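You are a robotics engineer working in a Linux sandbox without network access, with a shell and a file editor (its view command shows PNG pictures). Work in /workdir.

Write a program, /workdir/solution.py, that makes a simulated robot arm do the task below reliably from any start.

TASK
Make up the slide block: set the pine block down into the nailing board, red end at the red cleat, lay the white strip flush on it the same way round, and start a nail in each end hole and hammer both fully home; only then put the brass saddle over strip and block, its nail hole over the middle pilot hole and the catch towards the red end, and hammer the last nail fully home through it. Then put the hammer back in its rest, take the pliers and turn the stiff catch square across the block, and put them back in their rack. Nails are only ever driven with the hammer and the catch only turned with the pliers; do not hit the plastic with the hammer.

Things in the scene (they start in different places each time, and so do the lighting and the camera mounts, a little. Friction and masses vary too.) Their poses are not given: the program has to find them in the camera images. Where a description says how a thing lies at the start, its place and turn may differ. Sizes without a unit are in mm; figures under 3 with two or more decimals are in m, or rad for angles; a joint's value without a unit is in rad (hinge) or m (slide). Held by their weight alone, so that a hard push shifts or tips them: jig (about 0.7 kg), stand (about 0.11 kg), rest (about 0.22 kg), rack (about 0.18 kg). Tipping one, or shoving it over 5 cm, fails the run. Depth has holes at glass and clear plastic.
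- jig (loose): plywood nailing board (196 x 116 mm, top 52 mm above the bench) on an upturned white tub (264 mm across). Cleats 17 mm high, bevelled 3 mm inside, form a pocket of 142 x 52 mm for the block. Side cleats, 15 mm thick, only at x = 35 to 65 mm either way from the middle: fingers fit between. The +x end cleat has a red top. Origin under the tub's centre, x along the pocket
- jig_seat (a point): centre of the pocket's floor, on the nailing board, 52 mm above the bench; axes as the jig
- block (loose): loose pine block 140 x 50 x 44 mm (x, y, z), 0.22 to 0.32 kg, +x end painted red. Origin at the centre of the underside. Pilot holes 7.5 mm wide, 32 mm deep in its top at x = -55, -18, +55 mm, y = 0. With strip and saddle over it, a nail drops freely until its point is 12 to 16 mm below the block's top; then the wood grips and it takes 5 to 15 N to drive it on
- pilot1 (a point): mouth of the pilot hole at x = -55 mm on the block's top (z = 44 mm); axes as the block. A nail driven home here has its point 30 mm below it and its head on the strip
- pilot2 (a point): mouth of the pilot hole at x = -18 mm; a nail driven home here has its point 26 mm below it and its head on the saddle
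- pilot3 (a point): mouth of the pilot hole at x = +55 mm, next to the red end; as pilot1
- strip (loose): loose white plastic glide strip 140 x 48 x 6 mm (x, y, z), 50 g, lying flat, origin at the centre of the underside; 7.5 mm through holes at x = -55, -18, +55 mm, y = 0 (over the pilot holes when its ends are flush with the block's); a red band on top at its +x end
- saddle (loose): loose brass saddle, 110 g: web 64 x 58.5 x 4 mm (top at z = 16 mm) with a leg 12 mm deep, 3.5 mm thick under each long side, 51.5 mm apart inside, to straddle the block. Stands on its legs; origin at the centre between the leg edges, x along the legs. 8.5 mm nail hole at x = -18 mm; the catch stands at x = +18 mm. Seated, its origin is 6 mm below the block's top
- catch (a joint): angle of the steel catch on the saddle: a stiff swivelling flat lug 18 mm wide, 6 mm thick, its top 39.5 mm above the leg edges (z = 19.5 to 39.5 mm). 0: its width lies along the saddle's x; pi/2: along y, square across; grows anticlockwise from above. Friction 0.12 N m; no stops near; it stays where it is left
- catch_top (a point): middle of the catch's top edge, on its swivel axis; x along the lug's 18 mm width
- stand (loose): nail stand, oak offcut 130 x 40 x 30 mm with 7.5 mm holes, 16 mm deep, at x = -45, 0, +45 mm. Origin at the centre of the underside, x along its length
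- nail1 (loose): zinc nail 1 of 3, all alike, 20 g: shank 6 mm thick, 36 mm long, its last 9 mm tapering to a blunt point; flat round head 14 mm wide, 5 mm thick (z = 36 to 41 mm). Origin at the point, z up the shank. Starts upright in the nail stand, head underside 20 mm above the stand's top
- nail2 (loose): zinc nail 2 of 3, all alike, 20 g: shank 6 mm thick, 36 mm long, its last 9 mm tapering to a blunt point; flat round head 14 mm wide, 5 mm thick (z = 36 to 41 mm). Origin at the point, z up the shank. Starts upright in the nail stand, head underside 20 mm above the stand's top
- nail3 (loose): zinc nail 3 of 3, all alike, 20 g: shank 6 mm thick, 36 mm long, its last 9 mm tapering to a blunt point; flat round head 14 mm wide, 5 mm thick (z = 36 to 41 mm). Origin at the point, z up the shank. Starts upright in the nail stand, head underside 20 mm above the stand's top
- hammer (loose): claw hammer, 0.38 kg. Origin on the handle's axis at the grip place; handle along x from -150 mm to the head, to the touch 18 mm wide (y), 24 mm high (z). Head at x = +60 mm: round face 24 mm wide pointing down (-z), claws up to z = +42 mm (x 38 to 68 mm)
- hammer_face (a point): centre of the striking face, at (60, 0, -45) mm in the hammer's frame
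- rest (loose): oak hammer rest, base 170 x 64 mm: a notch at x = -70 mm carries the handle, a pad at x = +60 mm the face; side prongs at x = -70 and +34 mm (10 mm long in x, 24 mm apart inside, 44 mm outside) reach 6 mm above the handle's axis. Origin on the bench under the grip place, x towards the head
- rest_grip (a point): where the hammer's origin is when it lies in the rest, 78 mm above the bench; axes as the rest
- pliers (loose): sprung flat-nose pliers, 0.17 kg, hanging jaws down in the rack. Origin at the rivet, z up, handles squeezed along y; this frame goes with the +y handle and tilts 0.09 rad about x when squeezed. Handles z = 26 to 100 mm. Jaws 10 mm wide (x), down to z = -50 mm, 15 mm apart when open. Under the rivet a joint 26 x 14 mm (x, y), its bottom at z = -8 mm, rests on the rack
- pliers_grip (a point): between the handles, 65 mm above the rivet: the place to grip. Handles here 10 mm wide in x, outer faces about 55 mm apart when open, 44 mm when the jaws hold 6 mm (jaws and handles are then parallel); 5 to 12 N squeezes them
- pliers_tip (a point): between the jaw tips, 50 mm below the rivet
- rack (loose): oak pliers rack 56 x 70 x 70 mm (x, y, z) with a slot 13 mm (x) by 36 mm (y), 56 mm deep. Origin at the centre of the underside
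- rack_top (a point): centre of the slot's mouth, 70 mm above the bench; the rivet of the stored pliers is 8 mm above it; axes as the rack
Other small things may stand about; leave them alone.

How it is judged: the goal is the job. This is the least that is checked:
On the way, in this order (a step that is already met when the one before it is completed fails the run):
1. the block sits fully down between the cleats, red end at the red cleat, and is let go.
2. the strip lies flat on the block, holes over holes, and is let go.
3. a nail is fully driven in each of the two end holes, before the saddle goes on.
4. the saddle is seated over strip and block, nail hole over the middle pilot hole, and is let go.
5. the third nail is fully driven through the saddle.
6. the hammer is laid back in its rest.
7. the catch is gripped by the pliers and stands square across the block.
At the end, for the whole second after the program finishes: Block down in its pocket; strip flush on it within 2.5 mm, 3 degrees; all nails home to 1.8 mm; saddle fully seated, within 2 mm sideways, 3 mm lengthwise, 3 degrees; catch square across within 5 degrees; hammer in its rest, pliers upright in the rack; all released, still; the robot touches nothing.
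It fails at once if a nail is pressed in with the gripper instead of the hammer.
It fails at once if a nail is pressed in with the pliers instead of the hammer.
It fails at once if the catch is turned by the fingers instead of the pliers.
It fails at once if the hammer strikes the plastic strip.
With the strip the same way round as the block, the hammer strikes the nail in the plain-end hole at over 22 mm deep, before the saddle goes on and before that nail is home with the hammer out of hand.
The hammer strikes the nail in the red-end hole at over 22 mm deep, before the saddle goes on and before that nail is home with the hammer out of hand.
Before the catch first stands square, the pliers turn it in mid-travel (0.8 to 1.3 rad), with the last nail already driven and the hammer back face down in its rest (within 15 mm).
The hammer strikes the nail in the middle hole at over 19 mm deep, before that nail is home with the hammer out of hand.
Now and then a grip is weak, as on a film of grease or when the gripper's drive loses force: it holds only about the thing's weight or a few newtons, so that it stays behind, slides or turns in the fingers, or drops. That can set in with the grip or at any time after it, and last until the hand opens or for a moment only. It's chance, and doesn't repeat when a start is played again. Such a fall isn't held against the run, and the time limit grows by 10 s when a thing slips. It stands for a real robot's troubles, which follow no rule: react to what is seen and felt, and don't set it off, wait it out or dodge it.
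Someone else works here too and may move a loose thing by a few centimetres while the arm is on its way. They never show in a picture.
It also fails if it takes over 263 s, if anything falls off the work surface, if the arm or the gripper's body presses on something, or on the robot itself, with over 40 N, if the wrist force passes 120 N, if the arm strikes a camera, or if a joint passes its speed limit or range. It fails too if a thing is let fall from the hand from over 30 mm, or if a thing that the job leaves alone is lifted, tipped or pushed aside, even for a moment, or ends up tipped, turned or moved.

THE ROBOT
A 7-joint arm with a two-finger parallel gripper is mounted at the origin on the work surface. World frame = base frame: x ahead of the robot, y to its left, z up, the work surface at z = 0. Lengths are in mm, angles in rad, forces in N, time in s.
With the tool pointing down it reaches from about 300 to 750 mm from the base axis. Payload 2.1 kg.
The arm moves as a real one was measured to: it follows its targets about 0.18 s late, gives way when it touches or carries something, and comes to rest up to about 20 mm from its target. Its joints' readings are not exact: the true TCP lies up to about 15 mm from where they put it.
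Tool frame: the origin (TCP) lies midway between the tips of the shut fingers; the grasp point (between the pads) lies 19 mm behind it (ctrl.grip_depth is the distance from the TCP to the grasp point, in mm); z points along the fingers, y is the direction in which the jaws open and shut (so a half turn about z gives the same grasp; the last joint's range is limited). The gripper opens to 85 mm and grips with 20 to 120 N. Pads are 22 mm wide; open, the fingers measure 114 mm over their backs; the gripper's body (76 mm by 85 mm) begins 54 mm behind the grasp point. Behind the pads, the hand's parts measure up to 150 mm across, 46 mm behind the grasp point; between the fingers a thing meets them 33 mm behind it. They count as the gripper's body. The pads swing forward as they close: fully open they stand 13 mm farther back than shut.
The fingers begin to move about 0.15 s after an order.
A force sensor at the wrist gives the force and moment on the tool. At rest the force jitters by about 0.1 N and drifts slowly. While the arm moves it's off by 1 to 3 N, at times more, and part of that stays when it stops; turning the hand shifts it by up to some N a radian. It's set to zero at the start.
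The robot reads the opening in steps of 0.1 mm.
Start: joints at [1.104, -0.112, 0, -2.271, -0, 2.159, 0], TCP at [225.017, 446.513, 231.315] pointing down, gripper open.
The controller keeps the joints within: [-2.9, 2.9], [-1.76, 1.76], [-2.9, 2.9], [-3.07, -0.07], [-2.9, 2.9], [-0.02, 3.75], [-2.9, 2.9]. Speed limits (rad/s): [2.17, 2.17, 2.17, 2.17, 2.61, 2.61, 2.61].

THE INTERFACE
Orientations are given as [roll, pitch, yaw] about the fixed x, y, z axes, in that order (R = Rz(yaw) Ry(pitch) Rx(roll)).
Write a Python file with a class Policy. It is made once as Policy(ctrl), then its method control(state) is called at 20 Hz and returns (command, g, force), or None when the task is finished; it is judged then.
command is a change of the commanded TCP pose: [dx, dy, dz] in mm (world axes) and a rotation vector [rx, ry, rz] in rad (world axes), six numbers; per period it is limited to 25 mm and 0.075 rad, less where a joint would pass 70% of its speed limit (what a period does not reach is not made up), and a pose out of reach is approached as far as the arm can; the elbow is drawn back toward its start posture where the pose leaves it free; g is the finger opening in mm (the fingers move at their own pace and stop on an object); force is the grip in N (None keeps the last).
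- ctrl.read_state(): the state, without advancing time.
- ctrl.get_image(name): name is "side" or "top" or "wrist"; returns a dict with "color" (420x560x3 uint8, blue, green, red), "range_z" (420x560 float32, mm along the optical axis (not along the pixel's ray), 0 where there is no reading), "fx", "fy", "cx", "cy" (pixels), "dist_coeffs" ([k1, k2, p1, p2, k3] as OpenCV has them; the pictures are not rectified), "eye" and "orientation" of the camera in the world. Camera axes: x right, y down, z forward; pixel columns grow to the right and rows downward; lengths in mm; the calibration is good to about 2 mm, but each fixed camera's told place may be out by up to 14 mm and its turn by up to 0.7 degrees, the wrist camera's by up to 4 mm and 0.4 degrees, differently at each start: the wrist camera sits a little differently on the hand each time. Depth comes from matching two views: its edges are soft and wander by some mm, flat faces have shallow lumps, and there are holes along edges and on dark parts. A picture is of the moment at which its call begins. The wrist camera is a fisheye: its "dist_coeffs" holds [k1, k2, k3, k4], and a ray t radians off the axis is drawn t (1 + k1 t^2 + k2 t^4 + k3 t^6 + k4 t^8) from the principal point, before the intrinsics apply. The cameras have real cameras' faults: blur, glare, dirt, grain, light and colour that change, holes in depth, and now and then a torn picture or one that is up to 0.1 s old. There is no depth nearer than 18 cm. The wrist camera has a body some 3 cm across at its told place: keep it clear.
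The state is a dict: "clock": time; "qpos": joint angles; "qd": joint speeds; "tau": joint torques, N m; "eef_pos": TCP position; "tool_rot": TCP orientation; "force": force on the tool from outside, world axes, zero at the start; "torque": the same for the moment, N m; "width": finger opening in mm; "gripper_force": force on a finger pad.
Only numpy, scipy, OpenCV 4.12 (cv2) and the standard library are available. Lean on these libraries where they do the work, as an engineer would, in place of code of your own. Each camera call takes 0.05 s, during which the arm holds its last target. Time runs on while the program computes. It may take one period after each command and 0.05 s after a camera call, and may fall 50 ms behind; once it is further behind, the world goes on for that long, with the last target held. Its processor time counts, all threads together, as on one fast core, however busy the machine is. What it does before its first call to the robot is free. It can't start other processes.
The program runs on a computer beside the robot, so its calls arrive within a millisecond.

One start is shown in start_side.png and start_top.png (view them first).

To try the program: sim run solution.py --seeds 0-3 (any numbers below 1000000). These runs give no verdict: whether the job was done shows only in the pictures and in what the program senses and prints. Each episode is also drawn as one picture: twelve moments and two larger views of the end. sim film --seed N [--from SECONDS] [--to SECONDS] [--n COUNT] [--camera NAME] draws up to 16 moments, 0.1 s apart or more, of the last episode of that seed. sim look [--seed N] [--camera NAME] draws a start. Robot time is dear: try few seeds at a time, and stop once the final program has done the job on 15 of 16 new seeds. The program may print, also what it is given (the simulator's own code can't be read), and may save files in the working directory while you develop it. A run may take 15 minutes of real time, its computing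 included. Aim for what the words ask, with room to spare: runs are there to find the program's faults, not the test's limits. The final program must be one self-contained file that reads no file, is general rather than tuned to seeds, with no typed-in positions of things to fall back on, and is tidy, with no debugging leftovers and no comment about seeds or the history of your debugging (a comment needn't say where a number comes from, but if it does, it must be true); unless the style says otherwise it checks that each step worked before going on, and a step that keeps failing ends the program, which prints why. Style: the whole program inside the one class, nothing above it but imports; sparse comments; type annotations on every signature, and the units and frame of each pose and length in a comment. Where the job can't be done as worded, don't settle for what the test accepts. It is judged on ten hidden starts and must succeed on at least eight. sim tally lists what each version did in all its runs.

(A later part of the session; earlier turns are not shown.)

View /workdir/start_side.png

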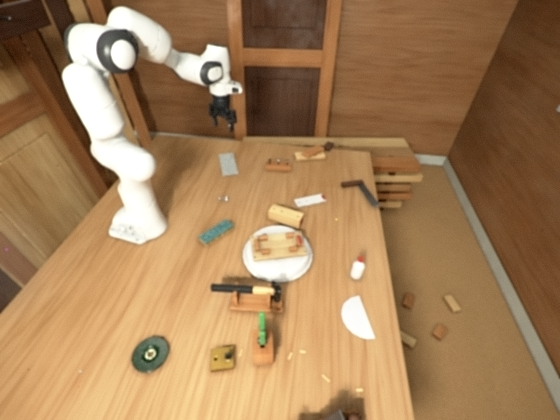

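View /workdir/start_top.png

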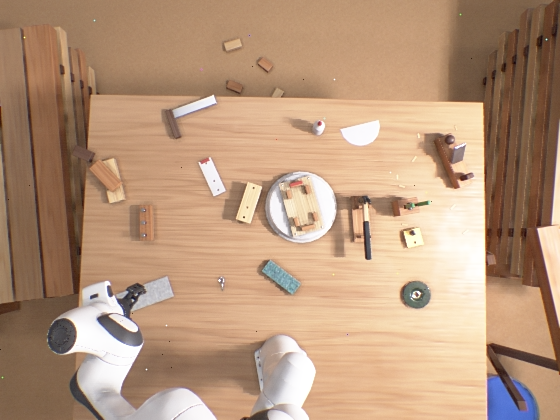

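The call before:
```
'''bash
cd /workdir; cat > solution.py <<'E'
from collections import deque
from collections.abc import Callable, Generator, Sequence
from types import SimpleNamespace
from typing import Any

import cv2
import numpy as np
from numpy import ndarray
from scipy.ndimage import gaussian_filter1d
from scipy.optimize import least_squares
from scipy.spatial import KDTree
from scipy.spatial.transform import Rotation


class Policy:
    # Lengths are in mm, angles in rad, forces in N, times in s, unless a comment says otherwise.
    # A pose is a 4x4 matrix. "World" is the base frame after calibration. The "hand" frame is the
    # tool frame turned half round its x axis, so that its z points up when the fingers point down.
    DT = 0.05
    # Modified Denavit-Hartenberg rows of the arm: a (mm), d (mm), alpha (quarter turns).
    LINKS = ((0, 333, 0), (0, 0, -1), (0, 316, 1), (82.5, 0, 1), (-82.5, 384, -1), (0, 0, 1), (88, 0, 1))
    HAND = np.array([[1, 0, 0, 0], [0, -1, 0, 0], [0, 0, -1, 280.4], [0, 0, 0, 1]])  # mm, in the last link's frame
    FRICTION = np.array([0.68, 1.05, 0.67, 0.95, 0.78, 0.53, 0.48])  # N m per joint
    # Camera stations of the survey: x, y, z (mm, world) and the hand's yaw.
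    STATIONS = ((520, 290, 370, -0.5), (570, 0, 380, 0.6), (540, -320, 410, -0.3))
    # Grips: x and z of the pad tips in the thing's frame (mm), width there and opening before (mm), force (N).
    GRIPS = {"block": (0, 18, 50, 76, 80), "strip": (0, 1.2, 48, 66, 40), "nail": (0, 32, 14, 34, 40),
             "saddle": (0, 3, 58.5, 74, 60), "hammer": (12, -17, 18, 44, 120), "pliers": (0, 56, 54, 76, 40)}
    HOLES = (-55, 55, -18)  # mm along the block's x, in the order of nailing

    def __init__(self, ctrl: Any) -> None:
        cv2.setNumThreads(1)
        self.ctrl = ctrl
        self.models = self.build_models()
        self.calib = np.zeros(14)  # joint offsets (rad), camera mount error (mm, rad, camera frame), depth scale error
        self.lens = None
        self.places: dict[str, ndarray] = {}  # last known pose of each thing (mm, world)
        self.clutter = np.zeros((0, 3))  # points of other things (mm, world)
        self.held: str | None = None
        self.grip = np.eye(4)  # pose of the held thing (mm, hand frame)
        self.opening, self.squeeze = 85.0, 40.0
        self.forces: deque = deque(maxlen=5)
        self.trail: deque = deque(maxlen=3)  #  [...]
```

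```text
seed 0: ran (35.95 s, 0.4 s of it while the program computed)
  peaks (forces smoothed over 0.04 s; joint_speed as a share of its limit): {'wrist_N': 16.05, 'joint_speed': 0.53}
  printed:
    Stopped: the fingers missed the nail1
seed 0 drawn, picture: /workdir/pics/film_3_0.png
1 run
  0.00 > survey ()
  0.00 #0 look survey/level_look
  2.25   settle () -> None z 228.65 err [ 1.17 -1.48 -0.15] [ 0.25 -0.44 -2.81] F [ 0.53 -1.05 -0.27] w 85.0 0.0
  2.25 #1 look survey/level_look
  2.25    find (jig) -> ([489.39 11.33 -0.00 | -0.000 -0.000 2.846] 0.667)
  2.25    find (block) -> ([538.31 245.45 -0.00 | 0.000 -0.000 0.018] 0.816)
  2.25    find (strip) -> ([346.54 326.22 0.00 | 0.000 0.000 -0.108] 0.874)
  2.25    find (saddle) -> ([816.60 428.63 0.00 | 0.000 0.000 -1.110] 0.238)
  2.25    find (stand) -> ([451.54 461.74 -0.00 | 0.000 0.000 0.082] 0.751)
  2.25    find (rest) -> ([521.24 288.63 0.00 | 0.000 0.000 0.000] 0)
  2.25    find (rack) -> ([521.24 288.63 0.00 | 0.000 0.000 0.000] 0)
  4.20   settle () -> None z 238.81 err [ 0.43 -0.92  0.01] [2.13 0.19 5.49] F [ 0.66 -0.35  0.29] w 85.0 0.0
  4.20 #2 look survey/level_look
  4.20    find (jig) -> ([488.63 11.07 -0.00 | 0.000 0.000 -0.301] 0.835)
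  4.20    find (block) -> ([537.18 247.96 0.00 | 0.000 -0.000 0.019] 0.831)
  4.20    find (strip) -> ([570.60 -1.59 0.00 | 0.000 0.000 0.000] 0)
  4.20    find (saddle) -> ([570.60 -1.59 0.00 | 0.000 0.000 0.000] 0)
  4.20    find (stand) -> ([570.60 -1.59 0.00 | 0.000 0.000 0.000] 0)
  4.20    find (rest) -> ([570.60 -1.59 0.00 | 0.000 0.000 0.000] 0)
  4.20    find (rack) -> ([647.88 -268.45 -0.00 | -0.000 0.000 0.235] 0.755)
  6.21   settle () -> None z 268.70 err [-0.78 -1.77 -0.11] [ 1.52 -0.86 -0.96] F [ 0.67 -1.04 -0.25] w 85.0 0.0
  6.21 #3 look survey/level_look
  6.21    find (jig) -> ([539.13 -321.93 0.00 | 0.000 0.000 0.000] 0)
  6.21    find (block) -> ([539.13 -321.93 0.00 | 0.000 0.000 0.000] 0)
  6.21    find (strip) -> ([539.13 -321.93 0.00 | 0.000 0.000 0.000] 0)
  6.21    find (saddle) -> ([499.57 -452.38 -0.00 | -0.000 -0.000 -0.119] 0.856)
  6.21    find (stand) -> ([539.13 -321.93 0.00 | 0.000 0.000 0.000] 0)
  6.21    find (rest) -> ([440.34 -328.43 0.00 | -0.000 0.000 -3.060] 0.571)
  6.21    find (rack) -> ([650.36 -273.96 -0.00 | 0.000 0.000 0.186] 0.683)
  9.01   settle () -> None z 138.85 err [-0.65  1.86  0.04] [-1.06 -1.06  1.01] F [-0.26  0.18  0.25] w 85.0 0.0
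  9.01 #4 look survey/level_look
  9.01    find (strip) -> ([338.45 329.53 0.00 | -0.000 -0.000 -0.108] 0.881)
  9.01    find (stand) -> ([442.33 465.74 -0.00 | 0.000 0.000 0.091] 0.31)
  9.01    find (jig) -> ([489.55 11.44 0.00 | 0.000 0.000 -0.293] 0.685)
  9.01    find (block) -> ([538.31 245.44 0.00 | 0.000 -0.000 0.018] 0.871)
  9.01    find (strip) -> ([346.45 326.23 0.00 | 0.000 0.000 -0.108] 0.882)
  9.01    find (stand) -> ([451.60 461.83 -0.00 | 0.000 -0.000 0.081] 0.79)
  9.01    find (jig) -> ([488.95 11.17 0.00 | 0.000 -0.000 -0.302] 0.858)
  9.01    find (block) -> ([537.20 247.95 0.00 | 0.000 -0.000 0.019] 0.837)
  9.01    find (saddle) -> ([499.59 -452.36 -0.00 | -0.000 0.000 -0.121] 0.854)
  9.01    find (block) -> ([534.02 249.39 0.00 | 0.000 -0.000 0.019] 0.878)
  9.01    find (strip) -> ([342.20 330.10 0.00 | 0.000 -0.000 -0.108] 0.893)
  9.01    find (stand) -> ([448.51 464.77 -0.00 | 0.000 0.000 0.066] 0.466)
  9.15 calib [ -0.82   3.46   2.38 -10.89   9.98 -17.38 -13.69  -2.58  -2.59  -1.72   0.8    6.92   1.26  -1.22] [-69.65 17.93 141.19 | 2.861 0.001 1.570]
  9.15 > seat_block ()
  9.15 > fetch (block)
  9.15 > approach (block [12.00 0.00 102.00 | 0.000 0.000 0.000])
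 10.55   settle () -> None z 102.25 err [-0.13  1.64  0.25] [ 1.68 -0.93  2.63] F [ 0.68 -0.08 -0.04] w 76.0 0.0
 10.55 #5 look seat_block/fetch/approach
 10.55    match_depth (block [528.95 244.49 0.00 | 0.000 0.000 0.030]) -> ([528.95 244.49 0.00 | 0.000 0.000 0.036] 0.878)
 10.55    match_edges (block [528.95 244.49 0.00 | 0.000 0.000 0.036]) -> ([529.13 243.93 -0.00 | 0.000 0.000 0.028] 1)
 10.55    find (block) -> ([529.13 243.93 -0.00 | 0.000 0.000 0.028] 0.878)
 10.55 > grasp (block)
 12.15   lower (14.99 110 8) -> False z 15.95 err [0.92 0.55 0.97] [ 2.09 -2.07 -0.86] F [ 1.18 -0.58  0.55] w 76.0 0.0
 12.40   settle (1) -> None z 14.95 err [ 0.02  0.04 -0.03] [ 0.79  0.11 -0.87] F [ 0.55 -0.26  0.23] w 76.0 0.0
 12.85   fingers (0 80) -> None z 16.05 err [-0.14  0.33  1.07] [ 0.17  0.45 -0.09] F [ 1.17 -0.08 -2.  ] w 48.6 85.2
 13.30 > approach (jig [-0.13 0.00 121.05 | 0.000 0.000 0.000])
 15.20   settle () -> None z 120.32 err [-0.97 -1.59 -0.73] [-1.12  2.37 -0.09] F [ 0.61 -1.51 -2.7 ] w 48.6 85.4
 15.20 #6 look seat_block/approach
 15.20    match_depth (jig [483.02 7.08 0.00 | 0.000 0.000 -0.290]) -> ([483.02 7.08 0.00 | 0.000 0.000 -0.292] 0.351)
 15.20    match_edges (jig [483.02 7.08 0.00 | 0.000 0.000 -0.292]) -> ([482.50 7.32 0.00 | -0.000 -0.000 -0.297] 0.9)
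 15.20    find (jig) -> ([482.50 7.32 0.00 | -0.000 -0.000 -0.297] 0.351)
 15.20    match_edges (block [482.01 5.47 104.27 | -0.002 0.002 -0.290]) -> ([482.12 5.27 104.07 | -0.002 0.001 -0.288] 0.933)
 15.20    grip block [0.30 -0.16 -16.25 | 0.000 -0.001 0.002] None
 16.75   settle (0.8) -> None z 88.56 err [-0.27  0.59 -0.69] [ 0.38  1.32 -0.25] F [ 0.56 -0.32 -2.96] w 48.6 85.5
 17.55   lower (64.25 40 6) -> True z 67.17 err [0.97 0.29 0.  ] [ 0.41 -3.51  1.14] F [-1.69  0.5   4.89] w 48.8 86.4
 17.85   release (66) -> None z 67.27 err [ 0.68 -0.13  0.1 ] [ 0.29 -2.34 -0.53] F [ 0.46 -0.82 -0.47] w 65.8 0.0
 17.85 > inspect (block 25)
 19.10   settle () -> None z 156.05 err [ 1.08 -1.6   0.05] [ 1.04 -2.03 -2.96] F [ 1.01 -1.76  0.22] w 66.0 0.0
 19.10 #7 look seat_block/inspect
 19.10    match_depth (block [483.52 7.62 52.00 | 0.000 0.000 -0.296]) -> ([482.66 7.62 52.00 | 0.000 0.000 -0.296] 0.885)
 19.10    match_edges (block [482.66 7.62 52.00 | 0.000 0.000 -0.296]) -> ([483.06 7.60 52.00 | 0.000 -0.000 -0.297] 0.946)
 19.10    find (block) -> ([483.06 7.60 52.00 | 0.000 -0.000 -0.297] 0.885)
 19.10 > lay_strip ()
 19.10 > fetch (strip)
 19.10 > approach (strip [12.00 0.00 64.00 | 0.000 0.000 0.000])
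 21.25   settle () -> None z 63.72 err [-0.1  -0.19 -0.28] [-0.81  0.8  -0.68] F [ 1.1  -0.66  0.  ] w 66.0 0.0
 21.25 #8 look lay_strip/fetch/approach
 21.25    match_depth (strip [336.62 322.55 0.00 | 0.000 0.000 -0.098]) -> ([336.62 322.55 0.00 | 0.000 0.000 -0.097] 0.911)
 21.25    match_edges (strip [336.62 322.55 0.00 | 0.000 0.000 -0.097]) -> ([336.56 322.70 0.00 | 0.000 -0.000 -0.097] 1)
 21.25    find (strip) -> ([336.56 322.70 0.00 | 0.000 -0.000 -0.097] 0.911)
 21.25 > grasp (strip)
 22.65   lower (-1.47 110 8) -> False z -0.64 err [1.71 0.19 0.83] [ 1.64 -2.57 -1.33] F [ 0.75 -0.64  0.14] w 66.0 0.0
 22.90   settle (1) -> None z -1.62 err [ 0.75 -0.55 -0.15] [-0.18 -0.5  -1.16] F [ 0.81 -0.48  0.03] w 66.0 0.0
 23.30   fingers (0 40) -> None z -0.44 err [ 1.18 -0.11  1.03] [ 0.28 -2.96 -1.  ] F [ 0.9  -0.24  0.02] w 46.3 41.0
 23.75 > approach (jig [71.19 0.00 121.56 | 0.000 0.000 0.000])
 26.10   settle () -> None z 121.16 err [-0.35 -1.29 -0.39] [-0.    1.57  2.63] F [ 0.73 -1.34  0.31] w 46.3 41.0
 26.10 #9 look lay_strip/approach
 26.10    match_depth (jig [482.50 7.32 0.00 | -0.000 -0.000 -0.297]) -> ([482.50 7.32 0.00 | 0.000 0.000 -0.286] 0.448)
 26.10    match_edges (jig [482.50 7.32 0.00 | 0.000 0.000 -0.286]) -> ([482.34 7.72 -0.00 | -0.000 -0.000 -0.296] 0.574)
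 26.10    find (jig) -> ([482.34 7.72 -0.00 | -0.000 -0.000 -0.296] 0.448)
 26.10    match_edges (strip [549.08 -14.45 121.61 | -0.000 0.002 -0.294]) -> ([549.09 -14.56 121.96 | -0.000 0.006 -0.291] 0.667)
 26.10    grip strip [-1.14 -0.11 0.80 | 0.000 0.005 0.003] None
 26.10    match_edges (block [482.91 7.99 52.00 | 0.000 0.000 -0.297]) -> ([483.09 7.37 52.00 | 0.000 0.000 -0.298] 0.933)
 28.40   settle (0.35) -> None z 100.17 err [-0.06  0.96 -0.03] [-0.25 -0.08  1.73] F [ 0.75 -0.61 -0.13] w 46.3 41.0
 28.85   lower (92.21 15 1.5) -> True z 94.60 err [0.12 0.74 0.  ] [-0.51  1.47  2.07] F [-2.13 -2.88  7.93] w 46.3 41.9
 29.10   release (62) -> None z 94.50 err [ 0.15 -0.57 -0.1 ] [-0.3   0.81 -0.68] F [ 0.64 -1.09  0.28] w 59.5 0.0
 29.10 > inspect (strip 25)
 30.25   settle () -> None z 162.35 err [ 0.87 -1.34  0.35] [ 0.09 -1.45 -1.93] F [ 1.14 -1.28 -0.41] w 62.0 0.0
 30.25 #10 look lay_strip/inspect
 30.25    match_depth (strip [483.22 8.11 96.00 | 0.000 0.000 -0.296]) -> ([483.22 8.11 96.00 | 0.000 0.000 -0.310] 0.889)
 30.25    match_edges (strip [483.22 8.11 96.00 | 0.000 0.000 -0.310]) -> ([483.61 7.22 96.00 | 0.000 0.000 -0.299] 0.982)
 30.25    find (strip) -> ([483.61 7.22 96.00 | 0.000 0.000 -0.299] 0.889)
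 30.25 > start_nail (0)
 30.25 > approach (stand [-20.00 0.00 105.00 | 0.000 0.000 0.000])
 32.50   settle () -> None z 105.63 err [0.45 0.39 0.63] [-0.86 -1.07  0.21] F [ 0.72  0.37 -0.02] w 34.1 0.0
 32.50 #11 look start_nail/approach
 32.50    match_depth (stand [440.21 459.15 0.00 | 0.000 0.000 0.092]) -> ([440.21 459.15 0.00 | 0.000 0.000 0.081] 0.709)
 32.50    match_edges (stand [440.21 459.15 0.00 | 0.000 0.000 0.081]) -> ([440.82 460.00 0.00 | -0.000 0.000 0.097] 1)
 32.50    find (stand) -> ([440.82 460.00 0.00 | -0.000 0.000 0.097] 0.709)
 32.50    match_edges (nail [396.03 455.63 14.00 | -0.000 0.000 0.097]) -> ([395.96 455.41 14.00 | -0.000 0.000 0.097] 1)
 32.50 > grasp (nail1)
 33.90   lower (46.29 110 8) -> False z 48.43 err [1.48 0.59 2.14] [ 1.5  -4.15  0.61] F [ 0.86 -0.9   0.72] w 34.1 0.0
 34.20   settle (1) -> None z 45.59 err [ 0.65 -0.56 -0.7 ] [-1.92 -1.29 -0.  ] F [ 0.89 -0.43  0.1 ] w 34.1 0.0
 34.65   fingers (0 40) -> None z 45.57 err [ 0.6  -0.58 -0.72] [-2.3  -1.24  0.03] F [ 0.82 -0.59  0.53] w 10.7 39.0
 34.65 !! grasp the fingers missed the nail1
 34.65 !! start_nail the fingers missed the nail1

real	0m55.817s
user	0m0.045s
sys	0m0.043s
```

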